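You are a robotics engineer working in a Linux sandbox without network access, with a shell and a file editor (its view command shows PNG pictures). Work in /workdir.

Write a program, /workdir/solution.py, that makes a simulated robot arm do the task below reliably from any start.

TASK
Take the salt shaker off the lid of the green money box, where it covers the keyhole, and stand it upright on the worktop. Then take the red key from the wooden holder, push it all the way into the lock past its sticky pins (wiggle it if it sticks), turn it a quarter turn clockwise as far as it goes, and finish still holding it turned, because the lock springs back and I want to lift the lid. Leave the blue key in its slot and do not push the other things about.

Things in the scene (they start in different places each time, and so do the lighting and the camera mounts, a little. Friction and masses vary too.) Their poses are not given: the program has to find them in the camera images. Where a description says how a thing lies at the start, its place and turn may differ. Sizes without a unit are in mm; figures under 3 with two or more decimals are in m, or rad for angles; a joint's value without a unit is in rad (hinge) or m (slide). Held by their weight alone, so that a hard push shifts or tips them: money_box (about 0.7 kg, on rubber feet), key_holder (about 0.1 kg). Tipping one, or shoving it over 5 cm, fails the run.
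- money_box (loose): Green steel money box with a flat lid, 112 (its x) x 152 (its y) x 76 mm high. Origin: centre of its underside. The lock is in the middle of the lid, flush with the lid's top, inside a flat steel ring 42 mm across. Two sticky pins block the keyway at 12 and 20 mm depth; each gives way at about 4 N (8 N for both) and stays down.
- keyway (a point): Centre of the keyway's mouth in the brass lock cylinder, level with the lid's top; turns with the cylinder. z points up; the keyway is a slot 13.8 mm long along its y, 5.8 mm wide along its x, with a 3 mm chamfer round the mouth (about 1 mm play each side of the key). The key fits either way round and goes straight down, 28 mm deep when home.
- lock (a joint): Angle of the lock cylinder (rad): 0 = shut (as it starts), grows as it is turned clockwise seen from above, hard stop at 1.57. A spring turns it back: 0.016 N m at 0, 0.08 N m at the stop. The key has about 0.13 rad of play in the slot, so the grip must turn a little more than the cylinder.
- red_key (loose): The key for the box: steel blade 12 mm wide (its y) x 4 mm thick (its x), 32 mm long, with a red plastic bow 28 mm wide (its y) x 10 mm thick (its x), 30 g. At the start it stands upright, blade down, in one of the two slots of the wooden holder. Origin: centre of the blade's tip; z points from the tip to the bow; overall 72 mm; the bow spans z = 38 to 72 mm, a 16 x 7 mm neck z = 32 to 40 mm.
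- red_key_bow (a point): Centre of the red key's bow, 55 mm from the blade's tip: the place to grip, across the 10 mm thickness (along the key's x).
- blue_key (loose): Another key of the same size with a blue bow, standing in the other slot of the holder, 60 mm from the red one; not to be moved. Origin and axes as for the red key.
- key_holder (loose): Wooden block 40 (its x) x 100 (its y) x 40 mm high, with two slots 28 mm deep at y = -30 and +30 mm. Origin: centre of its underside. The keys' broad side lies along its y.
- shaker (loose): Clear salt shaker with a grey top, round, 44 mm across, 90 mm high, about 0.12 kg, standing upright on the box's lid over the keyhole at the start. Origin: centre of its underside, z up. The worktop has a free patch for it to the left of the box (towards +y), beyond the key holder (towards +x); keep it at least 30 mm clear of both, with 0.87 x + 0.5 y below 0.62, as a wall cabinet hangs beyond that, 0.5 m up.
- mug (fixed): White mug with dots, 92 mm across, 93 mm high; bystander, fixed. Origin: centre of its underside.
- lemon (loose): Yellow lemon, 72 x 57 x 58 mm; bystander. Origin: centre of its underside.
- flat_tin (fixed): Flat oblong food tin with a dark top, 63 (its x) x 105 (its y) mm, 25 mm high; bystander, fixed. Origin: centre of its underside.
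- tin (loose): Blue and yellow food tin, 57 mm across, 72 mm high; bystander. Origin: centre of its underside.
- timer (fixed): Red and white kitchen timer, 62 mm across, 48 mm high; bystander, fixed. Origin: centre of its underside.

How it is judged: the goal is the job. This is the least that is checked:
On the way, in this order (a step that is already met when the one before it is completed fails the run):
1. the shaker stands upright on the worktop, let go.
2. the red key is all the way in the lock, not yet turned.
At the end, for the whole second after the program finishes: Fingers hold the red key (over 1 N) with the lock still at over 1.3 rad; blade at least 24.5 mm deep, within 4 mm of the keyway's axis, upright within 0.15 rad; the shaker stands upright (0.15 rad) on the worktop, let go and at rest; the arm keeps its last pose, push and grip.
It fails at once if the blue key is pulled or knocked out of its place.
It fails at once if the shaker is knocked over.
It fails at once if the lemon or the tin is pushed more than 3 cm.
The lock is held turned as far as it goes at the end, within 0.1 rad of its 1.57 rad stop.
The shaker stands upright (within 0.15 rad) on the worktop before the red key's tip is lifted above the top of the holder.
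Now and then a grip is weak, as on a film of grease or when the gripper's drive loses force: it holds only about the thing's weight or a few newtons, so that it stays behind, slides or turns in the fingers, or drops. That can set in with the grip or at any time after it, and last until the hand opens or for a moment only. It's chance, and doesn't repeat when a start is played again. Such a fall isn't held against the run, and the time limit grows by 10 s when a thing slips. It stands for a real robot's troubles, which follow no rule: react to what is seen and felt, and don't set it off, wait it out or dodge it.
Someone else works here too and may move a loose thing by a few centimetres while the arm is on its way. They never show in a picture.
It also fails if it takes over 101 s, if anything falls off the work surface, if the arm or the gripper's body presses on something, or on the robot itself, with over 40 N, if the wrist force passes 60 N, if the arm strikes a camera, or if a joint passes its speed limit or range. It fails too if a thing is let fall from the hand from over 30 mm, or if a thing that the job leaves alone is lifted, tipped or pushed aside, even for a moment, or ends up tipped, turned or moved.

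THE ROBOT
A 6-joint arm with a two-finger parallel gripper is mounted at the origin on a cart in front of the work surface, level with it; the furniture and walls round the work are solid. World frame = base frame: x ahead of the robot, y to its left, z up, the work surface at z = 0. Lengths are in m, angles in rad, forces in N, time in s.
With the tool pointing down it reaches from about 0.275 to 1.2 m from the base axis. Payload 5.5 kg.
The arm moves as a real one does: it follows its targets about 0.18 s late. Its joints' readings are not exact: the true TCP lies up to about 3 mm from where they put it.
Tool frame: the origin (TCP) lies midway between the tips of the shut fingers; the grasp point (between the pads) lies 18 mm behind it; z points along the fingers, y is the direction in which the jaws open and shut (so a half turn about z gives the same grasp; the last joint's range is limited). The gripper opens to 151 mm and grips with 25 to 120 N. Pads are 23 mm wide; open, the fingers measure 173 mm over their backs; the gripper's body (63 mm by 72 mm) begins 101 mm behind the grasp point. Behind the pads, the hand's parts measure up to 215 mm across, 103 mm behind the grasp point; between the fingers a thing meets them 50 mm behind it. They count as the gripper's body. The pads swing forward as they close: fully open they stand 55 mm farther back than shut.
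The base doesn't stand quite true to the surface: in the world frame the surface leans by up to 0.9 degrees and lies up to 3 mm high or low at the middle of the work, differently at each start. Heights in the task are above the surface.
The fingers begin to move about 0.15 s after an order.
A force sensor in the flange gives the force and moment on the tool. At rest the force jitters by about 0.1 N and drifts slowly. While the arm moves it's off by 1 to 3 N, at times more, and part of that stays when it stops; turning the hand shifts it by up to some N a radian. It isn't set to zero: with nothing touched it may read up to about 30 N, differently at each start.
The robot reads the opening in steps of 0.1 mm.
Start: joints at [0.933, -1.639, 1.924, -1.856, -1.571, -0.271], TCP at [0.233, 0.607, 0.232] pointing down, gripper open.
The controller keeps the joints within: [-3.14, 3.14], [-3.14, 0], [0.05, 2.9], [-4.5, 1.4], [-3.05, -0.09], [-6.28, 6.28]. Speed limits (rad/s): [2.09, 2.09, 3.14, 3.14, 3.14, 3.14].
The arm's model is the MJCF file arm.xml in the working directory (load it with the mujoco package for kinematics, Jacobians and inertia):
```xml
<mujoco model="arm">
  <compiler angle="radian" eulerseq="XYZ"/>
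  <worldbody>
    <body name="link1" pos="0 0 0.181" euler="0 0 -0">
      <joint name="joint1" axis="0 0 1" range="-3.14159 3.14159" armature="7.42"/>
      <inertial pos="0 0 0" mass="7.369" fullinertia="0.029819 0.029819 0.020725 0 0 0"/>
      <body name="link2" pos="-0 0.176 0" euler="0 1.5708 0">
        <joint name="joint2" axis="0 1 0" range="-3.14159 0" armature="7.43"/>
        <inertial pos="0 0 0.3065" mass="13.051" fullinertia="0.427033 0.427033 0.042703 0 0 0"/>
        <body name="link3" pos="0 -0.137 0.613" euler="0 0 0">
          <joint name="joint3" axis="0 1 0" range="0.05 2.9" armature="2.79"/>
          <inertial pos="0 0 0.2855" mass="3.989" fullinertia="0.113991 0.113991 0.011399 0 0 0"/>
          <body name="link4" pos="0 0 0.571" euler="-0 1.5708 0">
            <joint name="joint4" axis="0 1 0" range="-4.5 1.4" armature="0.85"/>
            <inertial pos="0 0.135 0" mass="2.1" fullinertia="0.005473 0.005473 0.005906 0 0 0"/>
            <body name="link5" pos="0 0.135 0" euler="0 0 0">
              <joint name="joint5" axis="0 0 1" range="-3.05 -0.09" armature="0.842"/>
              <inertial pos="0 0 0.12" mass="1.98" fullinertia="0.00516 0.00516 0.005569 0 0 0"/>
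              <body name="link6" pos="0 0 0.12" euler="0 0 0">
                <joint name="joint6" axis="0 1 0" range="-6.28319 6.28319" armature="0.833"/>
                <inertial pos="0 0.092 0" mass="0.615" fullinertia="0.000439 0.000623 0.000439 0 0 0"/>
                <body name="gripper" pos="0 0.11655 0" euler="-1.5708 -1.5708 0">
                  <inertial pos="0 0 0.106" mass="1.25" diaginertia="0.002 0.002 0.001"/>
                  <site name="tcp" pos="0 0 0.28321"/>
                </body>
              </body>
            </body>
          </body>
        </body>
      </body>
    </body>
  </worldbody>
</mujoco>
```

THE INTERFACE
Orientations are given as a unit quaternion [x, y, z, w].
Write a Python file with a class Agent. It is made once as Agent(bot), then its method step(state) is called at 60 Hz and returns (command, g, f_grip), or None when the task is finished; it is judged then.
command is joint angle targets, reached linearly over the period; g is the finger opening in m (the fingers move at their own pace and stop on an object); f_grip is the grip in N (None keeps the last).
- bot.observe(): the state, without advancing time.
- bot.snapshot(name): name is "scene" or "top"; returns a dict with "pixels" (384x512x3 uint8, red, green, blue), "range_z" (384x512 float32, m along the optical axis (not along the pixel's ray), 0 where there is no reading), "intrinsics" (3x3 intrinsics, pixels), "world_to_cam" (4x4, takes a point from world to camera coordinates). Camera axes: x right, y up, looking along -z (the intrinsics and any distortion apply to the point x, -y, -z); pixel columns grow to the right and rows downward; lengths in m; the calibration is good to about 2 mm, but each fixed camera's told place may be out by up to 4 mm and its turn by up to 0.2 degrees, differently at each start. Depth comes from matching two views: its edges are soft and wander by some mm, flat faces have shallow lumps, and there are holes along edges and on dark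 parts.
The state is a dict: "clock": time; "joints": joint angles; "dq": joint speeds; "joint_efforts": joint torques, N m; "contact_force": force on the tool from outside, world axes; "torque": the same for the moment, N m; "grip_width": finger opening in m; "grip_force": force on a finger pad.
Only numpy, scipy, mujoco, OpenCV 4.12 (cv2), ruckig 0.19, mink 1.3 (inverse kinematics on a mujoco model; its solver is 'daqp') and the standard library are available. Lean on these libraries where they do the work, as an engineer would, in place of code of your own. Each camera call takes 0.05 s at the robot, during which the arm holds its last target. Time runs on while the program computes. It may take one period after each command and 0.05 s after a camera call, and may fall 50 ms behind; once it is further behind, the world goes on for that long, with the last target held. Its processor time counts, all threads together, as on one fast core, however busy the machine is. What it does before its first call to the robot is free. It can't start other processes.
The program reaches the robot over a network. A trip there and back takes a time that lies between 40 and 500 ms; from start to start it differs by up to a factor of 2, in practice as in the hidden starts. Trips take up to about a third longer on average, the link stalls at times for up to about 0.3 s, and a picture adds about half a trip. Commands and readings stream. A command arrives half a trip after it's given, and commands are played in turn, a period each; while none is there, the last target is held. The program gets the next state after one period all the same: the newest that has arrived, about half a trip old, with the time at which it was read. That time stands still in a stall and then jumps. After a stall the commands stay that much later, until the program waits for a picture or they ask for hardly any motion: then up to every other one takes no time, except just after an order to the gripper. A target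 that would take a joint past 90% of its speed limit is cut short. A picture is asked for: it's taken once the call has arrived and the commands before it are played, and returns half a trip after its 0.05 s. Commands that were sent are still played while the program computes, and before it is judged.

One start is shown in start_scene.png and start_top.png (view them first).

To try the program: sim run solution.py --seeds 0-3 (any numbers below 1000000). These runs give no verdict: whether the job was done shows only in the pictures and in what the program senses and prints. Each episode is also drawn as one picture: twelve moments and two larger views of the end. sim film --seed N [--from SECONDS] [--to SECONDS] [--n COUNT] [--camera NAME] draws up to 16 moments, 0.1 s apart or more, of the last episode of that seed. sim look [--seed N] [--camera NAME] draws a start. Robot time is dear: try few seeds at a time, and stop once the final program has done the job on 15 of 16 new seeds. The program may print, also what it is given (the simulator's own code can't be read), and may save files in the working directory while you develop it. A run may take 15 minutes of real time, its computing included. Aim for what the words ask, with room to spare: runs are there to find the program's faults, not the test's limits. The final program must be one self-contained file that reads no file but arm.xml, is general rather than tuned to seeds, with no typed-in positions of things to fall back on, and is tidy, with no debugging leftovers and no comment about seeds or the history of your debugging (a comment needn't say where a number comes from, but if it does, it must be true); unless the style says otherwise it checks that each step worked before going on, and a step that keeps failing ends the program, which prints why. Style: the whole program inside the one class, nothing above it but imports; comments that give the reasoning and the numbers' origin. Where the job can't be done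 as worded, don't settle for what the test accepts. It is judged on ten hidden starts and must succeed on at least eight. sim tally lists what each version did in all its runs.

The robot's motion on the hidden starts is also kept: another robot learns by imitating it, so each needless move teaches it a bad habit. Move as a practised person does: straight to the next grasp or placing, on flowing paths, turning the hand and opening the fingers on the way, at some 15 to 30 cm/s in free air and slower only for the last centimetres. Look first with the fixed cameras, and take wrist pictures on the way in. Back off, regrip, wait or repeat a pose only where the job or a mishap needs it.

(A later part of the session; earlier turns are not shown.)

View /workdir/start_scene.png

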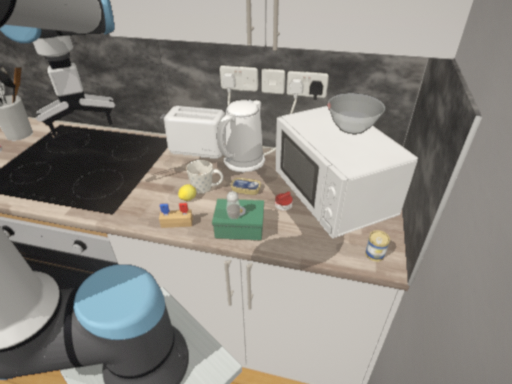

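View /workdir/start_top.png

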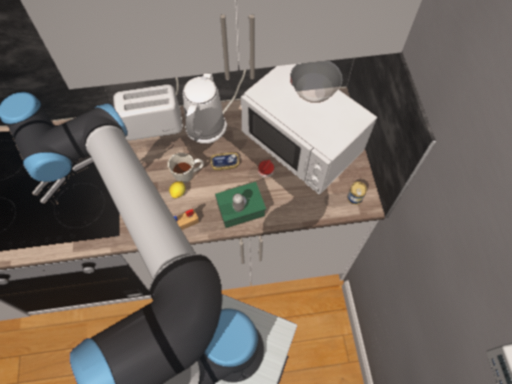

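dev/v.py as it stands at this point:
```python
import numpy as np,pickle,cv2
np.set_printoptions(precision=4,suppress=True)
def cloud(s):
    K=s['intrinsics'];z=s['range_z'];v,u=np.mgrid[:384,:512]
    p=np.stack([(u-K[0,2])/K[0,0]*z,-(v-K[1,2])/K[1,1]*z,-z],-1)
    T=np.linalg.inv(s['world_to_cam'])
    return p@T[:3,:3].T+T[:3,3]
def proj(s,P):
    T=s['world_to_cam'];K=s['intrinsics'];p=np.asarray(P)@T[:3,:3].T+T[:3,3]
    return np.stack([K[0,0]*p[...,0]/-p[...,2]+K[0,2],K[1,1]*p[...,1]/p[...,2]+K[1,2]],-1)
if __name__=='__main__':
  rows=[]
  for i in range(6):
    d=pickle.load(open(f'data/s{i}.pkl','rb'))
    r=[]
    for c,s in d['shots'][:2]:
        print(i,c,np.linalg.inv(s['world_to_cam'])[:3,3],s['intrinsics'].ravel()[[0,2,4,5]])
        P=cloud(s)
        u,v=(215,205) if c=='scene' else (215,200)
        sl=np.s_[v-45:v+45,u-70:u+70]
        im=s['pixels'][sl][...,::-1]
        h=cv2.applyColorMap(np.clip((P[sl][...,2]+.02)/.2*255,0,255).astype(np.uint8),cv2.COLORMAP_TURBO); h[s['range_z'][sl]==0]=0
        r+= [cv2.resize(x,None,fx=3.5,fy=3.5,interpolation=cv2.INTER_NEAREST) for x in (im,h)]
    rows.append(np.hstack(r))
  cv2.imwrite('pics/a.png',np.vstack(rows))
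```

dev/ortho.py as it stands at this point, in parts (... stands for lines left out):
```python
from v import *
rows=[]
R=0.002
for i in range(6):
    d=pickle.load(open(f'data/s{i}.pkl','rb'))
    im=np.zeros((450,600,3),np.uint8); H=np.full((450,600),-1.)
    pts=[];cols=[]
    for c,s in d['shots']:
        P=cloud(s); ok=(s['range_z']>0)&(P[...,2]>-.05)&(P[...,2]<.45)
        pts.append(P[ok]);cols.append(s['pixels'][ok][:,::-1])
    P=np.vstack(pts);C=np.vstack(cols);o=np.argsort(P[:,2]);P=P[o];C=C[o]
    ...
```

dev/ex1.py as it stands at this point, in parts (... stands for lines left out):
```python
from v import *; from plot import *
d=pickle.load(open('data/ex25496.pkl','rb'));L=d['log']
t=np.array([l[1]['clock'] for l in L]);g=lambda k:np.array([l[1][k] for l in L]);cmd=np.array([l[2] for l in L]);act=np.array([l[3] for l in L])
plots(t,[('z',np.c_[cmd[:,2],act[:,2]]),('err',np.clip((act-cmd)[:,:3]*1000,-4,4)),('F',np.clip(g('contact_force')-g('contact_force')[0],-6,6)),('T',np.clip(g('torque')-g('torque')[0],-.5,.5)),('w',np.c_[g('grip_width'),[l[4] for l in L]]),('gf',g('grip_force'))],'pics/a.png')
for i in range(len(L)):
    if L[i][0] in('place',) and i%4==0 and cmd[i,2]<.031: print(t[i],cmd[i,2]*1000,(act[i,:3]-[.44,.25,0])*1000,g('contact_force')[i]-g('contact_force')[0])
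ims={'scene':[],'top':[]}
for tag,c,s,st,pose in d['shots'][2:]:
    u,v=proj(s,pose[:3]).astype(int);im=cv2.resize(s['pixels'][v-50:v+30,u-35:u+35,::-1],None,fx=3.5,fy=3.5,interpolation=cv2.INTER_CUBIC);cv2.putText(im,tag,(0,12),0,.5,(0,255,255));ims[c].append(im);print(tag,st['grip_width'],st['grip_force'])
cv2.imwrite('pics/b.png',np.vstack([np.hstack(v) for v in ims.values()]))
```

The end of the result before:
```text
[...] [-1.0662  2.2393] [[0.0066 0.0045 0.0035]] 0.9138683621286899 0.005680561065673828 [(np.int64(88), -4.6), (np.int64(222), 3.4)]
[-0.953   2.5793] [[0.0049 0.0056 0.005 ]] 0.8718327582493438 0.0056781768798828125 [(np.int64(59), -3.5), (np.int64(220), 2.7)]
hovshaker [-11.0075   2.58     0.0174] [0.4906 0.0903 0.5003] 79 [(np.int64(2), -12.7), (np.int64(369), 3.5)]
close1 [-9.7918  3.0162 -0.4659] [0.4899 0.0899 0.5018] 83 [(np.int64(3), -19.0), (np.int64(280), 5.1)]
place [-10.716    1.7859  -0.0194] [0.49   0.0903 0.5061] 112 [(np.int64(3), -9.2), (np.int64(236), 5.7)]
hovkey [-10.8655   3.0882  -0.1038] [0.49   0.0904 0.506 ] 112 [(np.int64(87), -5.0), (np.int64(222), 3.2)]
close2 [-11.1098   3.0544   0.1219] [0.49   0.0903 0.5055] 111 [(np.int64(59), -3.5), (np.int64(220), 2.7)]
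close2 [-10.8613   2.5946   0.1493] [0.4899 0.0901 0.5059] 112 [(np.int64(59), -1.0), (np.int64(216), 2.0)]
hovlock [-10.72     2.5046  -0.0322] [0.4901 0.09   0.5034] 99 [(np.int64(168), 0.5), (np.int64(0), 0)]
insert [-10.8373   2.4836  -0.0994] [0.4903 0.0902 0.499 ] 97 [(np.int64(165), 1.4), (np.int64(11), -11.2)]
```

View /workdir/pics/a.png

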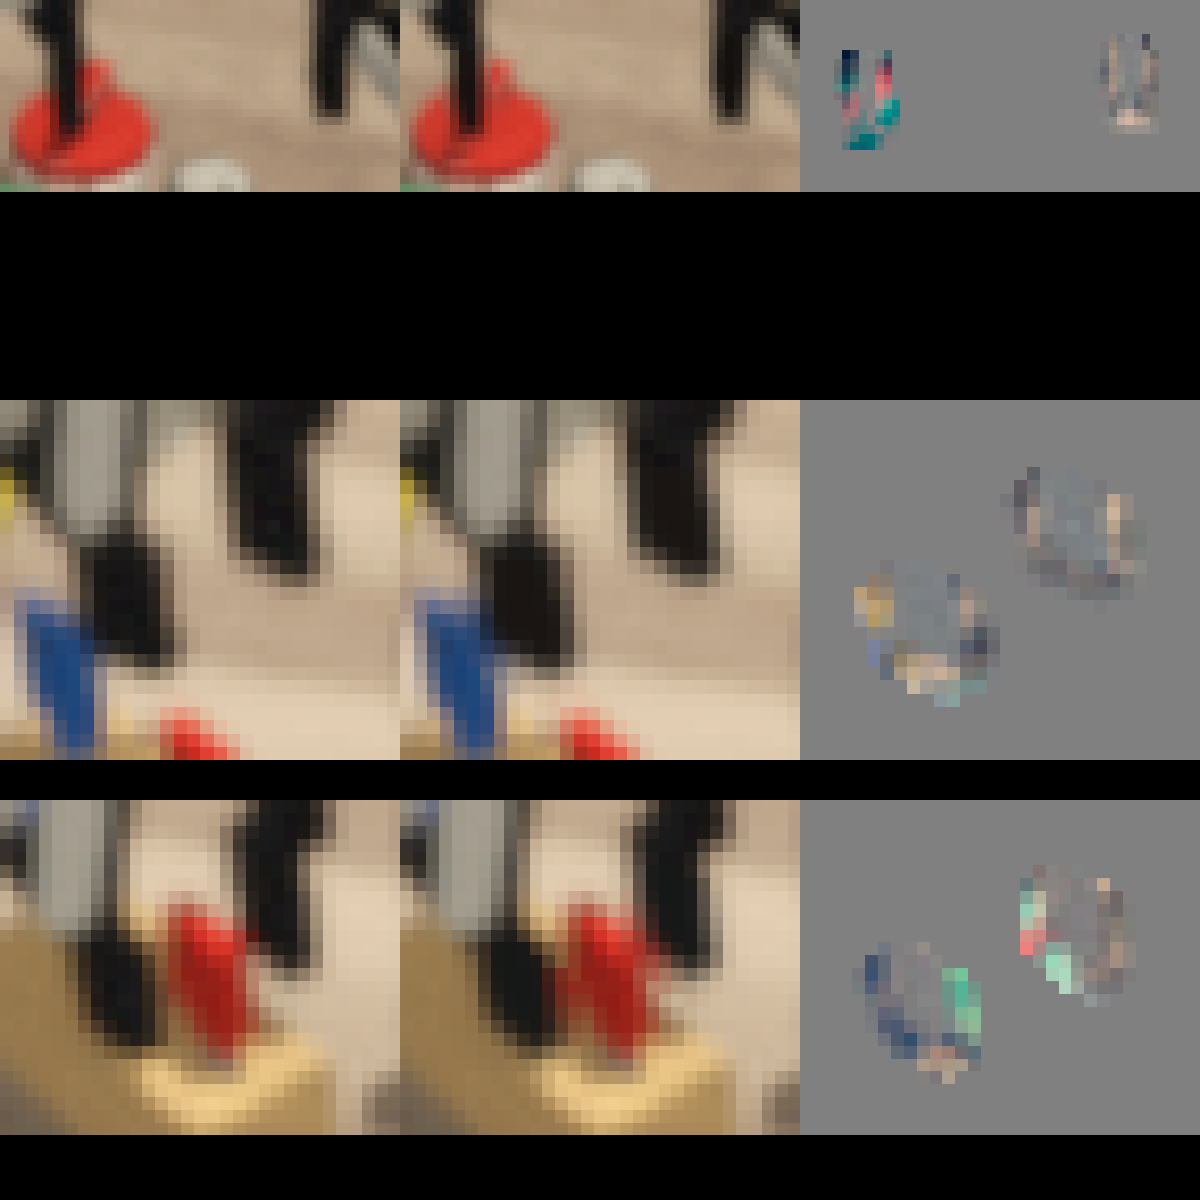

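```bash
cd /workdir; cat > solution.py <<'E'
import itertools
from types import SimpleNamespace

import cv2
import mink
import mujoco
import numpy as np
import ruckig
from scipy import ndimage, optimize


class Agent:
    """Clears the shaker off the money box, fetches the red key, pushes it home and holds it turned.

    The job is one generator that yields once per control period. A hand pose is (x, y, z, yaw, pitch):
    the TCP, the compass direction of the jaws' axis, and a lean about that axis (0 = straight down).

    The keyway forgives 4 mm, less than the camera's and the arm's errors together. So at each hover
    one picture measures both the target and the hand, and only their difference is used. That is
    always the scene camera, because the arm hides the work from the top one.
    """

    class Failed(Exception):
        """A step that cannot be made to work; ends the program."""

    DT = 1 / 60
    TRIES = 4

    # Sizes from the task, in m.
    BOX = np.array([0.112, 0.152, 0.076])
    HOLDER = np.array([0.040, 0.100, 0.040])
    RING_RADIUS = 0.021
    SHAKER_RADIUS, SHAKER_HEIGHT = 0.022, 0.090
    KEY_LENGTH, SLOT_DEPTH, FIRST_PIN = 0.072, 0.028, 0.012
    KEY_FOOT = HOLDER[2] - SLOT_DEPTH  # height of a key's tip in the holder
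    LOCK_STOP, KEY_PLAY = 1.57, 0.13

    # Height of the fingertips above the thing's own underside or tip. The shaker's top then stays
    # short of the palm (68 mm); the pads cover the bow's centre and leave the neck in view.
    SHAKER_GRIP, KEY_GRIP = 0.032, 0.046
    SHAKER_OPENING, KEY_OPENING = 0.066, 0.030
    SHAKER_FORCE, KEY_FORCE = 25.0, 40.0
    # The fingertips hover this far above a thing, so that the near finger does not hide it.
    HOVER = 0.030

    STIFFNESS = 20e3  # N/m: measured, pressing straight down
    CELL, MAP_CORNER, MAP_SHAPE = 0.005, np.array([0.0, -0.6]), (200, 280)

    def __init__(self, bot):
        self.model = mujoco.MjModel.from_xml_path("arm.xml")
        self.data = mujoco.MjData(self.model)
        self.arm = mink.Configuration(self.model)
        self.aim = mink.FrameTask("tcp", "site", position_cost=1.0, orientation_cost=1.0)
        self.cells = self.MAP_CORNER + (np.moveaxis(np.indices(self.MAP_SHAPE), 0, 2) + 0.5) * self.CELL
        self.tallest = np.zeros(self.MAP_SHAPE, np.float32)  # height of what stands on each cell
        self.bare = np.zeros(self.MAP_SHAPE, bool)  # cells seen to be empty worktop
        self.offset = np.zeros(3)  # the hand as the scene camera sees it, minus as the joints tell it
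        self.sightings = 0
        self.plane = None
        self.bot, self.state = bot, bot.observe()
        self.arm.update(self.state["joints"])
        self.pose = self.hand(0.0)
        self.opening, self.force = self.state["grip_width"], self.SHAKER_FORCE
        self.job = self.work()

    def step(self, state):
        self.state = state
        try:
            next(self.job)
        except StopIteration:
            return None
        except self.Failed as why:
            print(f"Giving up: {why}")
            return None
        tool = self.axes(*self.pose[3:]) @ np.array([[0, 1, 0], [1, 0, 0], [0, 0, -1.0]])
        self.aim.set_target(mink.SE3.from_rotation_and_translation(mink.SO3.from_matrix(tool), self.pose[:3]))
        for _ in range(2):
            self.arm.integrate_inplace(mink.solve_ik(self.arm, [self.aim], 1.0, "daqp", 1e-9), 1.0)
        return self.arm.q.copy(), self.opening, self.force

    # ------------------------------------------------------------------ the job

    def work(self):
        self.survey()
        yield from self.clear_lid()
        for _ in range(self.TRIES):
            yield from self.take_key()
            if (yield from self.carry_key()):
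                break
        else:
            raise self.Failed("the key keeps slipping out of the fingers")
        for _ in range(self.TRIES):
            if (yield from self.insert_key()) and (yield from self.turn_key()):
                print("Done: the key is home and held against the lock's stop.")
                return
            yield from self.regrip_key()
        raise self.Failed("the key cannot be pushed home and held turned")

    def survey(self):
        """Finds everything from the start pose, where both cameras have a clear view."""
        top, scene = self.picture("top"), self.picture("scene")
        self.box = self.find_box(scene)
        if self.box is None:
            raise self.Failed("the money box is not to be seen")
        self.shaker = self.find_shaker(scene, self.box[:2], 0.09, self.BOX[2])
        self.keys = self.spot_keys(scene) or self.spot_keys(top)
        if self.shaker is None or self.keys is None:
            raise self.Failed("the shaker or the two keys are not to be seen")
        self.chart(top)
        self.chart(scene)

    def clear_lid(self):
        base = self.BOX[2]
        for _ in range(self.TRIES):
            yield from self.hover_over_shaker(base)
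            spot, yaw = self.choose_spot()
            if (yield from self.move_shaker(base, spot, yaw)):
                return
            raise self.Failed("shaker lost")
        raise self.Failed("the shaker keeps slipping out of the fingers")

    def hover_over_shaker(self, base):
        """Hovers over the shaker and finds it afresh, in case it has been moved meanwhile."""
        self.opening = self.SHAKER_OPENING
        for _ in range(self.TRIES):
            yaw, _ = self.roomy_yaw(self.shaker, base + self.SHAKER_GRIP, self.pose[3])
            yield from self.travel(self.goal(self.shaker, base + self.SHAKER_HEIGHT + self.HOVER - 0.01, yaw))
            view = yield from self.look()
            self.sight_hand(view)
            self.update_box(view)
            self.keys = self.spot_keys(view) or self.keys
            self.chart(view)
            found = self.find_shaker(view, self.box[:2] if base else self.shaker, 0.09, base)
            if found is not None:
                self.shaker = found
                return
        raise self.Failed("the shaker is not to be seen")

    def move_shaker(self, base, spot, yaw):
        """Grips the shaker, carries it to the spot and lets go; False if it got away."""
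        grasp_yaw, _ = self.roomy_yaw(self.shaker, base + self.SHAKER_GRIP, self.pose[3])
        yield from self.travel(self.goal(self.shaker, base + self.SHAKER_GRIP, grasp_yaw), drop=self.SHAKER_HEIGHT - self.SHAKER_GRIP)
        if not (yield from self.grip(self.SHAKER_FORCE, 0.034, 0.048)):
            return False
        held = self.state["grip_width"]
        lost = lambda: self.state["grip_width"] < held - 0.002
        end = self.goal(spot, self.SHAKER_GRIP + 0.003, self.nearest(yaw, self.pose[3]))
        cruise = self.cruise_height(end, self.SHAKER_GRIP)
        if not (yield from self.travel(end, cruise, rise=0.015, drop=0.05, abort=lost)):
            return False
        if not (yield from self.set_down(end[2] - 0.010)) or lost():
            return False
        self.opening = self.SHAKER_OPENING - 0.006
        yield from self.until(lambda: self.state["grip_width"] > held + 0.002, 1.5)
        self.shaker = spot
        self.tallest[np.linalg.norm(self.cells - spot, axis=2) < self.SHAKER_RADIUS] = self.SHAKER_HEIGHT
        return True

    def set_down(self, lowest):
        """Lowers the load until the worktop carries it: 3 N is twice the sensor's error when creeping."""
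        yield from self.until(lambda: self.hand()[2] - self.pose[2] < 0.0015, 1.5)
        free = self.state["contact_force"][2]
        while self.state["contact_force"][2] - free < 3.0:
            if self.pose[2] < lowest:
                return False
            self.creep(0.012, 30.0)
            yield
        self.pose[2] = self.hand()[2]
        return True

    def take_key(self):
        """Grips the red key in the holder, after checking that the shaker has stayed upright."""
        for _ in range(self.TRIES):
            red, blue = self.keys
            end = self.goal(red, self.KEY_FOOT + self.KEY_LENGTH + self.HOVER, self.key_yaw(red, blue))
            clear = self.goal(self.shaker, self.SHAKER_HEIGHT + 0.005, 0)[2]
            yield from self.travel(end, self.cruise_height(end, 0.0), rise=clear - self.pose[2], opening=self.KEY_OPENING)
            view = yield from self.look()
            self.sight_hand(view)
            self.update_box(view)
            if self.find_shaker(view, self.shaker, 0.07, 0.0) is None:
                print("shaker not seen upright")
            found = self.find_keys(view)
            if found is None:
                continue
            red, blue = self.keys = found
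            end = self.goal(red, self.KEY_FOOT + self.KEY_GRIP, self.key_yaw(red, blue))
            yield from self.travel(end, drop=self.KEY_LENGTH - self.KEY_GRIP + 0.005)
            if (yield from self.grip(self.KEY_FORCE, 0.007, 0.012)):
                self.in_hand = np.array([0.0, -self.KEY_GRIP, 0.0])
                return
            self.opening = self.KEY_OPENING
        raise self.Failed("the red key cannot be gripped in the holder")

    def carry_key(self):
        """Draws the key and hovers with it over the lock; False if it got away."""
        end = self.goal(self.box[:2], self.BOX[2] + self.KEY_GRIP + 0.025, self.nearest(self.box[2], self.pose[3]))
        # Going straight up by the slot's depth plus the length of bow in the pads frees the blade
        # even if the key slides, so the holder is never dragged.
        rise = self.SLOT_DEPTH + self.KEY_LENGTH - self.KEY_GRIP + 0.012
        if (yield from self.travel(end, self.cruise_height(end, self.KEY_GRIP), rise=rise, abort=self.key_lost)):
            yield from self.sight_key()
        if self.key_lost():
            self.opening = self.KEY_OPENING
            return False
        return True

    def sight_key(self):
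        view = yield from self.look()
        self.update_box(view)
        self.sight_hand(view, holding_key=True)

    def key_lost(self):
        return self.state["grip_width"] < 0.005

    def key_goal(self, depth, turned=0.0):
        """The hand pose that has the key upright on the lock's axis, this deep and this far turned."""
        side, up, tilt = self.in_hand
        pose = self.goal(self.box[:2], self.BOX[2] - depth, self.nearest(self.box[2] - turned, self.pose[3]))
        pose[4] = -tilt
        pose[:3] -= self.axes(*pose[3:]) @ [0, side, up]
        return pose

    def insert_key(self):
        mouth = self.key_goal(0.0)[2]
        depth = lambda: mouth - self.hand()[2]
        yield from self.travel(self.key_goal(-0.003), drop=0.005)
        yield from self.until(lambda: self.hand()[2] - self.pose[2] < 0.0015, 1.5)
        self.free = self.state["contact_force"].copy()
        while True:
            force = self.state["contact_force"] - self.free
            if force[2] > 14 or depth() > self.SLOT_DEPTH + 0.004:
                break
            self.creep(0.015, 60.0 if 0.004 < mouth - self.pose[2] < 0.026 else 36.0)
            self.give_way(force)
            yield
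        self.pose[2] = self.hand()[2] - 5.0 / self.STIFFNESS
        print("insert", depth(), force)
        if not abs(depth() - self.SLOT_DEPTH) < 0.0035:
            raise self.Failed("insert")
        return True

    def turn_key(self):
        start = self.pose.copy()
        side = self.axes(*start[3:]) @ [0, *self.in_hand[:2]]
        axis = start[:3] + side

        def turned(angle):
            pose = start - [0, 0, 0, angle, 0]
            pose[:3] = axis - self.axes(*pose[3:]) @ [0, *self.in_hand[:2]]
            return pose

        for angle in self.ramp(self.LOCK_STOP + 0.05, 1.2, 3.0):
            self.pose = turned(angle)
            yield
        yield from self.until(lambda: abs(self.hand()[3] - self.pose[3]) < 0.02, 1.5)
        spring = self.state["torque"][2]
        while self.state["torque"][2] - spring < 0.15 and angle < 2.0:
            angle += 0.1 * self.DT
            self.pose = turned(angle)
            yield
        yield from self.until(lambda: False, 0.8)
        print("turn", angle, self.state["torque"][2] - spring)
        return True

    def regrip_key(self):
        raise self.Failed("regrip")
        yield

    # ------------------------------------------------------------------ moving

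    @staticmethod
    def axes(yaw, pitch=0.0):
        """Columns: the jaws' axis, the direction across the pads, and up along the hand."""
        c, s, cp, sp = np.cos(yaw), np.sin(yaw), np.cos(pitch), np.sin(pitch)
        return np.array([[c, -s * cp, s * sp], [s, c * cp, -c * sp], [0, sp, cp]])

    @staticmethod
    def nearest(yaw, to):
        """Grips and keys are the same after a half turn: the version of yaw that is nearest to another."""
        return to + (yaw - to + np.pi / 2) % np.pi - np.pi / 2

    def hand(self, near_yaw=None):
        """The hand's pose by the newest joint readings."""
        self.data.qpos[:] = self.state["joints"]
        mujoco.mj_kinematics(self.model, self.data)
        tool = self.data.site("tcp").xmat.reshape(3, 3)
        yaw = np.arctan2(tool[1, 1], tool[0, 1])
        if near_yaw is None:
            yaw = self.nearest(yaw, self.pose[3])
        return np.r_[self.data.site("tcp").xpos, yaw, np.arcsin(tool[2, 0])]

    def goal(self, xy, height, yaw):
        """The pose that puts the TCP at a height over a place seen by the scene camera."""
        return np.r_[self.over(self.plane, xy, height) - self.offset, yaw, 0.0]

    def key_yaw(self, red, blue):
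        return self.nearest(np.arctan2(red[0] - blue[0], blue[1] - red[1]), self.pose[3])

    def ramp(self, length, speed=0.27, acceleration=0.7):
        """Distance covered after each period of a jerk-limited move from rest to rest."""
        if length < 1e-5:
            return np.array([length])
        move, path = ruckig.InputParameter(1), ruckig.Trajectory(1)
        move.target_position, move.max_velocity = [length], [speed]
        move.max_acceleration, move.max_jerk = [acceleration], [6 * acceleration]
        ruckig.Ruckig(1).calculate(move, path)
        times = np.minimum(np.arange(self.DT, path.duration + self.DT, self.DT), path.duration)
        return np.array([path.at_time(t)[0][0] for t in times])

    def travel(self, end, cruise=None, rise=0.0, drop=0.0, opening=None, abort=None):
        """One flowing move: up to the cruising height, across, and down, overlapped in time.

        The first `rise` and the last `drop` are straight up and down. The fingers go to `opening`
        on the way across. If `abort()` comes true, the hand brakes along its path and False is returned.
        """
        start = self.pose.copy()
        cruise = max(start[2] + max(rise, 0.0), end[2], cruise or -1.0)
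        across = (end - start) * [1, 1, 0, 1, 1]
        length = max(np.linalg.norm(across[:2]), 0.2 * abs(across[3:]).max(), 1e-6)  # 0.2 m a radian
        up, along, down = self.ramp(cruise - start[2]), self.ramp(length), self.ramp(cruise - end[2])
        t_along = np.searchsorted(up, rise - 1e-6)
        # The last 2 mm across need no clearance; the descent starts 40 mm from the end at the earliest.
        t_down = t_along + max(np.searchsorted(along, length - 0.002) - np.searchsorted(down, down[-1] - drop),
                               np.searchsorted(along, length - 0.04) if drop or up[-1] > 0 else 0)
        last = max(len(up), t_along + len(along), t_down + len(down))
        at = lambda ramp, t: np.interp(t, np.arange(len(ramp) + 1), np.r_[0, ramp])
        t, rate, aborted = 0.0, 1.0, False
        while t < last and rate > 0:
            aborted = aborted or bool(abort and abort())
            rate -= aborted * self.DT / 0.2
            t += max(rate, 0.0)
            self.pose = start + across * at(along, t - t_along) / length
            self.pose[2] += at(up, t) - at(down, t - t_down)
            if opening is not None and t > t_along:
                self.opening = opening
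            yield
        return not aborted

    def creep(self, speed, most_force):
        """One period of a descent that cannot press harder than most_force.

        News of a contact takes about 0.4 s to act on, too long for so stiff an arm. So the target
        is never let further below the last known position than the arm gives under that force.
        """
        lead = (self.hand()[2] - self.pose[2]) * self.STIFFNESS / most_force
        self.pose[2] -= speed * np.clip(1 - lead, 0, 1) * self.DT

    def give_way(self, force):
        """Yields sideways, so that the chamfer steers the key rather than the key shoving the box."""
        push = np.linalg.norm(force[:2])
        if push > 2.0:
            self.pose[:2] += force[:2] / push * min(push - 2.0, 6.0) * 3e-4 * self.DT

    def until(self, condition, seconds):
        for _ in range(round(seconds / self.DT)):
            if condition():
                return True
            yield
        return False

    def grip(self, force, narrowest, widest):
        """Shuts the fingers; True if they stop firmly on something of the expected width."""
        yield from self.until(lambda: False, 0.1)
        self.opening, self.force = 0.0, force
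        yield from self.until(lambda: self.state["grip_width"] < narrowest
                              or self.state["grip_force"] > 0.7 * force, 1.5)
        yield from self.until(lambda: False, 0.05)
        return narrowest < self.state["grip_width"] < widest and self.state["grip_force"] > 0.7 * force

    # ------------------------------------------------------------------ room to move

    def chart(self, view):
        """Adds a picture to the map of what is bare and what stands how high."""
        kernel = np.ones((3, 3), np.uint8)
        # Depth edges smear into the air behind a thing; real faces step less than 30 mm in 3 pixels.
        solid = (cv2.morphologyEx(view.depth, cv2.MORPH_GRADIENT, kernel) < 0.03) & (abs(view.height - 0.125) < 0.135)
        p, height, wood = view.xyz[solid], view.height[solid], view.wood[solid]
        hand = (np.linalg.norm(p[:, :2] - self.pose[:2], axis=1) < 0.1) & (p[:, 2] > self.pose[2] - 0.02)
        on_lid = self.gap_to(p[:, :2], self.box, self.BOX) < 0.02
        height = np.where(on_lid, np.minimum(height, self.BOX[2]), height)
        cell = np.floor((p[:, :2] - self.MAP_CORNER) / self.CELL).astype(int)
        use = ((cell >= 0) & (cell < self.MAP_SHAPE)).all(1) & ~hand
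        # 12 mm is above the depth's lumps and below the lowest thing, the 25 mm tin.
        np.maximum.at(self.tallest, tuple(cell[use & (height > 0.012)].T), height[use & (height > 0.012)])
        self.bare[tuple(cell[use & wood & (height < 0.007)].T)] = True

    def gap_to(self, xy, pose, size):
        """Distance from points to the outline of a block with this (x, y, yaw)."""
        local = (xy - pose[:2]) @ self.axes(pose[2])[:2, :2]
        return np.linalg.norm(np.maximum(abs(local) - size[:2] / 2, 0), axis=-1)

    def cruise_height(self, end, hang):
        """TCP height at which a load hanging this far below passes 25 mm over everything on the way."""
        way = end[:2] - self.pose[:2]
        strip = np.r_[self.pose[:2] + way / 2 + self.offset[:2], np.arctan2(way[1], way[0])]
        near = self.gap_to(self.cells, strip, np.array([np.linalg.norm(way), 0])) < 0.045
        # Anything over 120 mm is furniture, which the hand passes beside and not over.
        top = self.tallest[near & (self.tallest < 0.12)].max(initial=0.0)
        return self.goal(strip[:2], top + hang + 0.025, 0)[2]

    def roomy_yaw(self, xy, height, wanted):
        """The yaw nearest to the wanted one that leaves room for the open hand, and that room."""
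        near = (np.linalg.norm(self.cells - xy, axis=2) < 0.13) & (self.tallest > height - 0.01)
        cells, tall = self.cells[near], self.tallest[near]
        # Only the fingers (11 x 23 mm) reach the lowest 35 mm; the links above them are 35 mm thick.
        fingers, links = self.SHAKER_OPENING + np.array([0.022, 0.070])
        yaws, room = wanted + np.linspace(-1.5, 1.5, 21), []
        for yaw in yaws:
            gaps = np.where(tall > height + 0.035, self.gap_to(cells, np.r_[xy, yaw], np.array([links, 0.045])),
                            self.gap_to(cells, np.r_[xy, yaw], np.array([fingers, 0.023])))
            room.append(gaps.min(initial=0.03))
        best = np.argmax(np.array(room) - 0.005 * abs(yaws - wanted))
        return yaws[best], room[best]

    def choose_spot(self):
        """A place and a yaw for setting the shaker down."""
        red, blue = self.keys
        holder = np.r_[(red + blue) / 2, self.key_yaw(red, blue)]
        x, y = np.moveaxis(self.cells, 2, 0)
        free = ndimage.binary_closing(self.bare, iterations=2) & (self.tallest == 0)
        margin = ndimage.distance_transform_edt(free) * self.CELL - self.SHAKER_RADIUS
        both = np.minimum(self.gap_to(self.cells, self.box, self.BOX), self.gap_to(self.cells, holder, self.HOLDER))
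        # The task's limits (30 mm clear, 0.62 for the cabinet), with 5 and 25 mm to spare.
        allowed = (margin > 0.015) & (both > self.SHAKER_RADIUS + 0.035) & (0.87 * x + 0.5 * y < 0.595)
        cost = np.linalg.norm(self.cells - self.shaker, axis=2) + 0.5 * np.linalg.norm(self.cells - red, axis=2)
        cost += 6 * np.maximum(0.04 - margin, 0)  # room in case something is moved meanwhile
        cost += 0.2 * (y < self.box[1]) + 0.05 * (x < holder[0])  # the patch that the task names
        for thing in (red, blue, self.box[:2]):  # keep these in the scene camera's sight
            back = self.eye[:2] - thing
            shadow = np.r_[thing + 0.04 * back / np.linalg.norm(back), np.arctan2(back[1], back[0])]
            cost += 0.2 * (self.gap_to(self.cells, shadow, np.array([0.08, 0])) < 0.04)
        for spot in self.cells[allowed][np.argsort(cost[allowed])][::3]:
            yaw, room = self.roomy_yaw(spot, self.SHAKER_GRIP, (self.pose[3] + holder[2]) / 2)
            if room > 0.015:
                return spot, yaw
        raise self.Failed("there is no free place for the shaker")

    # ------------------------------------------------------------------ seeing

    def look(self):
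        """A scene picture, once the arm (0.18 s behind its targets) has come to rest."""
        yield from self.until(lambda: False, 0.2)
        view = self.picture("scene")
        self.state = self.bot.observe()
        return view

    def picture(self, camera):
        """A picture with each pixel's ray, its point in space and its height over the worktop."""
        shot = self.bot.snapshot(camera)
        lens, to_world = shot["intrinsics"], np.linalg.inv(shot["world_to_cam"])
        axes, eye = to_world[:3, :3] * [1, -1, -1], to_world[:3, 3]
        row, column = np.indices(shot["range_z"].shape, np.float32)
        rays = cv2.transform(cv2.merge([column, row, np.ones_like(row)]), axes @ np.linalg.inv(lens))
        depth = cv2.medianBlur(shot["range_z"], 3) * (shot["range_z"] > 0)
        view = SimpleNamespace(rgb=shot["pixels"].astype(np.float32), eye=eye, camera=lens @ axes.T, rays=rays,
                               depth=depth, xyz=eye.astype(np.float32) + rays * depth[..., None])
        r, g, b = cv2.split(view.rgb)
        view.wood = (r > 45) & (r > 1.05 * b)  # not the black hob, which stands proud of the worktop
        view.green = (g > 1.2 * r) & (g > 1.08 * b)
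        view.red, view.blue = (r > 1.7 * g) & (r > 1.7 * b), (b > 1.5 * r) & (b > 1.2 * g)
        if camera == "scene" and self.plane is not None:
            view.plane = self.plane
        else:
            view.plane = self.fit_worktop(view)
            if camera == "scene":
                self.plane, self.eye = view.plane, eye
        height = view.xyz @ np.float32([*-view.plane[:2], 1]) - np.float32(view.plane[2])
        view.height = np.where(depth > 0, height, -1)
        return view

    def fit_worktop(self, view):
        """The worktop as z = a x + b y + c in this camera's own, slightly wrong, world."""
        level = (abs(view.xyz[..., 2]) < 0.022) & (view.depth > 0) & view.wood
        p = view.xyz[cv2.erode(level.astype(np.uint8), np.ones((5, 5))) > 0].astype(float)
        p = p[np.linalg.norm(p[:, :2], axis=1) < 0.9]  # depth worsens with range
        terms, keep = np.c_[p[:, :2], np.ones(len(p))], slice(None)
        for _ in range(4):
            plane = np.linalg.lstsq(terms[keep], p[keep, 2], rcond=None)[0]
            off = p[:, 2] - terms @ plane
            keep = abs(off) < 2.5 * off[keep].std()
        return plane

    @staticmethod
    def over(plane, xy, height):
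        return np.concatenate([xy, (xy @ plane[:2] + plane[2] + height)[..., None]], axis=-1)

    @staticmethod
    def project(view, points):
        p = (points - view.eye) @ view.camera.T
        return p[..., :2] / p[..., 2:]

    @staticmethod
    def cast(view, mask, height):
        """Where the rays of some pixels pass a known height: much truer than their depth."""
        rays, up = view.rays[mask], np.r_[-view.plane[:2], 1]
        return view.eye[:2] + rays[:, :2] * ((view.plane[2] + height - view.eye @ up) / (rays @ up))[:, None]

    def update_box(self, view):
        found = self.find_box(view)
        if found is None:
            raise self.Failed("the money box is no longer to be seen")
        self.box = found

    def find_box(self, view):
        """The box's (x, y, yaw): its lid's outline and the lock's ring fitted to the colour edges."""
        green = view.green & (abs(view.height - 0.05) < 0.045)
        count, labels, stats, _ = cv2.connectedComponentsWithStats(green.astype(np.uint8))
        if count < 2 or stats[1:, cv2.CC_STAT_AREA].max() < 300:
            return None
        lid = (labels == 1 + stats[1:, cv2.CC_STAT_AREA].argmax()) & (abs(view.height - self.BOX[2]) < 0.007)
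        hull = cv2.convexHull(self.cast(view, lid, self.BOX[2]).astype(np.float32))[:, 0]
        # The yaw at which the lid's known size fits best; a hidden corner does not mislead this.
        spans = [(yaw, hull @ self.axes(yaw)[:2, :2]) for yaw in np.arange(-np.pi / 2, np.pi / 2, 0.02)]
        yaw, local = min(spans, key=lambda s: abs(np.ptp(s[1], axis=0) - self.BOX[:2]).sum())
        pose = np.r_[self.axes(yaw)[:2, :2] @ (local.min(0) + local.max(0)) / 2, yaw]

        along, one, round_ = np.linspace(-0.9, 0.9, 24), np.ones(24), np.linspace(0, 2 * np.pi, 48, endpoint=False)
        sides = np.vstack([np.c_[one, along], np.c_[-one, along], np.c_[along, one], np.c_[along, -one]])
        ring = np.c_[np.cos(round_), np.sin(round_)]
        outline = np.vstack([sides * self.BOX[:2] / 2, ring * self.RING_RADIUS])
        tangents = np.vstack([np.trunc(sides), ring])[:, ::-1] * [1, -1]

        def pixels(p, points=outline):
            return self.project(view, self.over(view.plane, p[:2] + points @ self.axes(p[2])[:2, :2].T, self.BOX[2]))

        for reach in (3.0, 1.5, 1.5):  # pixels searched each side of the outline
            at = pixels(pose)
            tangent = pixels(pose, outline + 1e-3 * tangents) - at
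            normal = tangent[:, ::-1] * [1, -1] / np.linalg.norm(tangent, axis=1)[:, None]
            steps = np.arange(-reach - 0.5, reach + 0.55, 0.1)
            grid = (at[:, None] + steps[:, None] * normal[:, None]).astype(np.float32)
            colours = cv2.remap(view.rgb, grid[..., 0], grid[..., 1], cv2.INTER_CUBIC)
            slope = ndimage.gaussian_filter1d(np.linalg.norm(colours[:, 10:] - colours[:, :-10], axis=2), 2)
            peak = slope.argmax(1)
            sharp = (peak > 0) & (peak < slope.shape[1] - 1) & (slope.max(1) > 6)
            edge = at + steps[peak + 5, None] * normal
            fit = optimize.least_squares(lambda p: ((pixels(p) - edge) * normal).sum(1)[sharp], pose,
                                         loss="cauchy", f_scale=reach / 8, x_scale=[1, 1, 15])
            pose = fit.x
        return pose if (abs(fit.fun) < 0.5).sum() > len(outline) / 3 else None

    def find_shaker(self, view, near, reach, base):
        """The axis of the shaker if it stands upright at this height near a place; else None."""
        band = (view.height > base + 0.015) & (view.height < base + 0.095) & ~view.red & ~view.blue & ~view.green
        p, height = view.xyz[band][:, :2], view.height[band] - base
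        close = np.linalg.norm(p - near, axis=1) < reach
        cap, body = p[close & (height > 0.065)], p[close & (height < 0.055)]
        if len(cap) < 20:
            return None
        centre = cap[(np.linalg.norm(cap[:, None] - cap, axis=2) < 0.018).sum(1).argmax()]
        sight = self.axes(np.arctan2(*(centre - view.eye[:2])[::-1]))[:2, :2]
        for _ in range(3):
            q = (body - centre) @ sight
            q = q[(abs(q) < [0.035, 0.028]).all(1)]
            front = q[abs(q[:, 1]) < 0.012]
            if len(front) < 20:
                return None
            # Its middle measures 40 mm across between the fingers.
            behind = np.median(front[:, 0] + np.sqrt(0.020 ** 2 - front[:, 1] ** 2))
            centre = centre + sight @ [behind, np.percentile(q[:, 1], [5, 95]).mean()]
        return centre

    def spot_keys(self, view):
        """Rough places of the (red, blue) bows: two blobs 60 mm apart, higher than the red timer."""
        blobs = []
        for colour in (view.red, view.blue):
            mask = colour & (view.height > 0.05) & (view.height < 0.1)
            count, labels, stats, _ = cv2.connectedComponentsWithStats(mask.astype(np.uint8))
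            blobs.append([(stats[i, cv2.CC_STAT_AREA], self.cast(view, labels == i, 0.071).mean(0))
                          for i in range(1, count) if stats[i, cv2.CC_STAT_AREA] >= 6])
        pairs = [(n * m, red, blue) for (n, red), (m, blue) in itertools.product(*blobs)
                 if abs(np.linalg.norm(red - blue) - 0.06) < 0.015]
        return max(pairs, key=lambda pair: pair[0])[1:] if pairs else None

    def find_keys(self, view):
        """Exact places of the (red, blue) keys in the holder, or None."""
        rough = self.spot_keys(view)
        if rough is None:
            return None
        fingers = self.finger_shapes(self.hand()[:3] + self.offset)

        def scene(p):
            axes = self.axes(self.key_yaw(p[:2], p[2:]))
            red, blue = (self.key_shapes(self.over(self.plane, xy, self.KEY_FOOT), axes) for xy in (p[:2], p[2:]))
            return ([(2, red.neck), (2, red.bow), (3, red.top), (4, blue.neck), (4, blue.bow), (5, blue.top),
                     (1, fingers.far), (1, fingers.near)], [red.bow, blue.bow])

        p, _ = self.match(view, scene, np.r_[rough], np.full(4, 0.01), grey=0.4)
        return (p[:2], p[2:]) if abs(np.linalg.norm(p[:2] - p[2:]) - 0.06) < 0.006 else None

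    def sight_hand(self, view, holding_key=False):
        """Measures where the camera sees the hand and, if it is held, how the key sits in it."""
        pose = self.hand()
        tcp, axes = pose[:3] + self.offset, self.axes(*pose[3:])
        ray = (tcp - view.eye) / np.linalg.norm(tcp - view.eye)
        sideways = np.cross(ray, [0, 0, 1]) / np.linalg.norm(ray[:2])
        across = np.array([sideways, np.cross(sideways, ray)])

        def scene(p):
            at = tcp + p[:2] @ across
            fingers = self.finger_shapes(at, pose)
            if not holding_key:
                return [(1, fingers.far), (1, fingers.near)], fingers.tips
            key = self.key_shapes(at + axes @ [0, p[2], p[3]], self.axes(pose[3], pose[4] + p[4] / 0.05))
            return ([(1, fingers.far), (3, key.blade), (2, key.neck), (2, key.bow), (1, fingers.near)],
                    [key.blade, key.neck, key.bow, *fingers.tips])

        doubt = 0.002 if self.sightings else 0.006
        if holding_key:
            p, _ = self.match(view, scene, np.r_[0, 0, self.in_hand * [1, 1, 0.05]], np.array([doubt, doubt, 0.003, 0.003, 0.002]))
            self.in_hand = p[2:] / [1, 1, 0.05]
        else:
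            p, _ = self.match(view, scene, np.zeros(2), np.full(2, doubt))
        self.offset = self.offset + p[:2] @ across
        self.sightings += 1
        self.offset = self.offset + ray * self.housing_range_error(view, pose) / self.sightings

    def housing_range_error(self, view, pose):
        """How much farther off the gripper's grey housing is seen than expected.

        The black fingers give no depth, but the housing's flat sides do. In the depth pictures they
        lie 31 and 18 mm from the hand's axis and reach from 185 to 235 mm above the TCP.
        """
        half, axes, origin = (0.031, 0.018), self.axes(*pose[3:]), pose[:3] + self.offset
        u, v = self.project(view, origin + 0.21 * axes[:, 2]).astype(int)
        patch = np.s_[v - 25:v + 25, u - 25:u + 25]
        rays, depth, eye = view.rays[patch].reshape(-1, 3) @ axes, view.depth[patch].ravel(), (view.eye - origin) @ axes
        errors = []
        for side in (0, 1):
            expected = (np.sign(eye[side]) * half[side] - eye[side]) / rays[:, side]
            hit = eye + expected[:, None] * rays
            on = (abs(hit[:, 1 - side]) < half[1 - side] - 0.008) & (abs(hit[:, 2] - 0.21) < 0.025)
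            errors.append(((depth - expected) * np.linalg.norm(rays, axis=1))[on & (abs(depth - expected) < 0.025)])
        errors = max(errors, key=len)
        return np.median(errors) if len(errors) > 40 else 0.0

    @staticmethod
    def slab(x0, x1, outline):
        """Corners of a convex plate between two x, symmetric in y, from its (half width, z) outline."""
        return np.array([(x, s * y, z) for x in (x0, x1) for s in (-1, 1) for y, z in outline])

    def key_shapes(self, tip, axes):
        """The key's parts. The bow is as fitted to pictures, where it looks smaller than its stated size."""
        parts = dict(blade=self.slab(-0.002, 0.002, [(0.006, 0), (0.006, 0.032)]),
                     neck=self.slab(-0.003, 0.003, [(0.007, 0.033), (0.007, 0.041)]),
                     bow=self.slab(-0.004, 0.004, [(0.009, 0.041), (0.0126, 0.045), (0.0126, 0.0705)]),
                     top=self.slab(-0.004, 0.004, [(0.0126, 0.0705)]))
        return SimpleNamespace(**{name: tip + corners @ axes.T for name, corners in parts.items()})

    def finger_shapes(self, tcp, pose=None):
        """The far and the near finger, and their last 14 mm, which the links never hide."""
        axes, width = self.axes(*(self.pose if pose is None else pose)[3:]), self.state["grip_width"]
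        back = 0.08 - np.sqrt(0.08 ** 2 - width ** 2 / 4)  # 80 mm links give the stated 55 mm when open
        away = np.sign(axes[:, 0] @ (tcp - self.eye))
        far, near, *tips = (
            tcp + self.slab(s * width / 2, s * (width / 2 + 0.0103), [(0.0112, back), (0.0112, back + length)]) @ axes.T
            for length in (0.045, 0.014) for s in (away, -away))
        return SimpleNamespace(far=far, near=near, tips=tips)

    def paint(self, view, parts, grid):
        """Each pixel's share of each paint (0 = background), for convex parts listed back to front."""
        cover = np.zeros((1 + max(paint for paint, _ in parts), *grid.shape[1:]), np.float32)
        cover[0] = 1
        for paint, corners in parts:
            hull = cv2.convexHull(self.project(view, corners).astype(np.float32))[:, 0]
            side = np.roll(hull, -1, 0) - hull
            inward = side[:, ::-1] * np.float32([-1, 1]) / (np.hypot(*side.T)[:, None] + 1e-9)
            inside = (inward @ grid.reshape(2, -1) - (inward * hull).sum(1)[:, None]).min(0)
            share = np.clip(inside + 0.5, 0, 1).reshape(grid.shape[1:])
            cover *= 1 - share
            cover[paint] += share
        return np.dstack([cv2.GaussianBlur(layer, (5, 5), 0.65) for layer in cover])  # fitted lens blur

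    def match(self, view, scene, start, doubt, grey=1.0):
        """Shifts a drawn scene until it looks like the picture: good to a fraction of a 3 mm pixel.

        scene(p) gives the parts to draw and those to compare; p is in m, held to start +- doubt.
        Paint 1 is the fingers' black; the others' colours are solved for, and the background is
        filled in from around. grey < 1 discounts brightness against hue. Returns p and the misfit.
        """
        p, metric = np.array(start, float), np.eye(3) - (1 - grey) / 3
        for _ in range(12):
            parts, compared = scene(p)
            px = self.project(view, np.vstack(compared))
            (u0, v0), (u1, v1) = px.min(0).astype(int) - 5, px.max(0).astype(int) + 7
            grid = np.mgrid[v0:v1, u0:u1][::-1].astype(np.float32)
            light = (view.rgb[v0:v1, u0:u1] / 255) ** 2.2  # blur mixes light, not pixel values
            cover = self.paint(view, parts, grid)
            window = self.paint(view, [(1, corners) for corners in compared], grid)[..., 1] > 0.01
            clear = np.repeat(cover[..., :1] > 0.98, 3, axis=2).astype(np.float32)
            behind = cv2.GaussianBlur(light * clear, (13, 13), 1.0) / (cv2.GaussianBlur(clear, (13, 13), 1.0) + 1e-20)
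            behind, light, cover = behind[window], light[window], cover[window]
            # Errors count in units of 30 pixel values; larger ones are taken for clutter.
            gain = 255 / 2.2 / 30 / np.maximum(light.mean(1, keepdims=True), 0.03) ** (1 - 1 / 2.2)
            rest, shares, trust = light - cover[:, :1] * behind - 0.005 * cover[:, 1:2], cover[:, 2:], 1.0
            for _ in range(2):
                weighted = (shares * trust * gain ** 2).T
                colours = np.linalg.solve(weighted @ shares + 0.02 * np.eye(len(weighted)), weighted @ rest)
                error = (rest - shares @ colours) @ metric * gain
                trust = 1 / (1 + (error ** 2).sum(1, keepdims=True))
            slopes = []
            for nudge in 1e-4 * np.eye(len(p)):
                change = (self.paint(view, scene(p + nudge)[0], grid)[window] - cover) / 1e-4
                slopes.append(((change[:, :1] * behind + change[:, 2:] @ colours) @ metric * gain * trust ** 0.5).ravel())
            slopes = np.array(slopes)
            shift = np.linalg.solve(slopes @ slopes.T + np.diag(doubt ** -2),
                                    slopes @ (error * trust ** 0.5).ravel() - (p - start) / doubt ** 2)
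            p += np.clip(1.3 * shift, -0.003, 0.003)
            if abs(shift).max() < 5e-5:
                break
        return p, 1 - trust.mean()
E
cat > dev/wrap.py <<'E'

import pickle, os, time
np.set_printoptions(precision=4,suppress=True,linewidth=200)
Base=Agent
class Bot:
    def __init__(s,bot,a): s.bot=bot; s.a=a
    def observe(s): return s.bot.observe()
    def snapshot(s,c):
        r=s.bot.snapshot(c); a=s.a; a.shots.append((a.tag(),c,r,s.bot.observe(),a.pose.copy(),{k:np.copy(getattr(a,k)) for k in('offset','in_hand','box','sightings','plane','shaker','keys') if getattr(a,k,None) is not None})); return r
class Agent(Base):
    def __init__(s,bot):
        s.log=[];s.shots=[];s.last='';Base.__init__(s,Bot(bot,s))
    def tag(s):
        g=s.job;n=[]
        while g is not None: n.append(g.gi_code.co_name); g=g.gi_yieldfrom if not g.gi_running else None
        return '/'.join(n[1:]) or s.last
    def sight_hand(s,v,*a,**k):
        Base.sight_hand(s,v,*a,**k); print('%.1f'%s.state['clock'],'off',s.offset*1000,'box',s.box*1000,'shaker',s.shaker*1000,'red',s.keys[0]*1000,'inhand',getattr(s,'in_hand',0)*1000)
    def step(s,st):
        try: r=Base.step(s,st)
        except Exception:
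            import traceback; print(traceback.format_exc()); r=None
        if r is None:
            s.bot.snapshot('scene')
            i=int(abs(s.shots[0][2]['world_to_cam'][0,3])*1e6); print('log',i)
            pickle.dump(dict(log=s.log,shots=s.shots,tall=s.tallest,bare=s.bare),open('/workdir/data/r%d.pkl'%i,'wb'))
        else:
            s.last=s.tag(); s.log.append((s.last,st,s.pose.copy(),s.hand(),s.opening))
        return r
E
cat > dev/go.sh <<'E'
cd /workdir; cat solution.py dev/wrap.py $2 > dev/run.py; sim run dev/run.py --seeds $1 | tee /tmp/out.txt | cut -c1-260
python - <<'P'
import re,os
t=open('/tmp/out.txt').read()
for b in re.split(r'(?m)^(?=seed \d+: )',t):
    m=re.match(r'seed (\d+):',b);l=re.search(r'log (\d+)',b)
    if m and l: os.replace(f'/workdir/data/r{l[1]}.pkl',f'/workdir/data/run{m[1]}.pkl')
P
E
cat > dev/off.py <<'E'
import sys; sys.path.insert(0,'/workdir')
from v import *; from solution import Agent; import time
class B:
    def __init__(s,d): s.d=d; s.next=None
    def observe(s): return s.d['state']
    def snapshot(s,c): return s.next or [x for n,x in s.d['shots'] if n==c][0]
def drawmap(A,spot=None):
    im=cv2.applyColorMap(np.clip(A.tallest/.25*255,0,255).astype(np.uint8),cv2.COLORMAP_TURBO);im[A.tallest==0]=0;im[A.bare&(A.tallest==0)]=200
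    im=cv2.resize(im,None,fx=3,fy=3,interpolation=cv2.INTER_NEAREST)
    if spot is not None:
        f=lambda p:tuple(((p-A.MAP_CORNER)/A.CELL*3).astype(int)[::-1].tolist())
        cv2.circle(im,f(spot[0]),13,(0,0,255),2);d=.068*np.array([np.cos(spot[1]),np.sin(spot[1])]);cv2.line(im,f(spot[0]-d),f(spot[0]+d),(0,0,255))
    return im[::-1,::-1][60:560,60:620]
if __name__=='__main__':
  ims=[]
  for i in range(6):
    A=Agent(B(pickle.load(open(f'data/s{i}.pkl','rb'))));t=time.time();A.survey();t1=time.time();s=A.choose_spot();print(A.box,A.shaker,A.keys,s,A.roomy_yaw(A.shaker,.108,A.pose[3]),t1-t,time.time()-t1);ims.append(drawmap(A,s))
  cv2.imwrite('pics/a.png',np.vstack([np.hstack(ims[:3]),np.hstack(ims[3:])]))
E
python dev/off.py
```

View /workdir/pics/a.png

```text
[0.5666 0.1374 0.203 ] [0.5456 0.1716] (array([0.3437, 0.3571]), array([0.3585, 0.3006])) (array([0.4725, 0.2575]), np.float64(0.9948030645356767)) (np.float64(-0.3667901056919163), np.float64(0.03)) 0.15402889251708984 0.03234267234802246
[0.4898 0.09   0.5039] [0.4866 0.0537] (array([0.3897, 0.2749]), array([0.3837, 0.3335])) (array([0.3975, 0.1975]), np.float64(0.31702107976945326)) (np.float64(-0.36679331030284557), np.float64(0.03)) 0.3626582622528076 0.032729148864746094
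[0.4718 0.1057 0.2593] [0.4746 0.1133] (array([0.3272, 0.2963]), array([0.349 , 0.2409])) (array([0.4575, 0.2625]), np.float64(0.004004033258944384)) (np.float64(-0.36679222228446906), np.float64(0.03)) 0.31983232498168945 0.02552175521850586
[0.4517 0.181  0.5495] [0.4713 0.1545] (array([0.5153, 0.3078]), array([0.4726, 0.3516])) (array([0.3925, 0.3125]), np.float64(1.102286748250726)) (np.float64(-0.36679164243139706), np.float64(0.03)) 0.35413026809692383 0.022389888763427734
[0.5507 0.1865 0.2577] [0.5567 0.1862] (array([0.3806, 0.3045]), array([0.3682, 0.365 ])) (array([0.4175, 0.2275]), np.float64(1.1181955534434245)) (np.float64(-0.3667915899553301), np.float64(0.03)) 0.32228636741638184 0.02277517318725586
[0.5252 0.0705 0.504 ] [0.5365 0.0466] (array([0.4549, 0.3492]), array([0.4093, 0.3889])) (array([0.4575, 0.1925]), np.float64(0.09380417952397227)) (np.float64(-0.36678869447638646), np.float64(0.03)) 0.2500016689300537 0.023099422454833984
```

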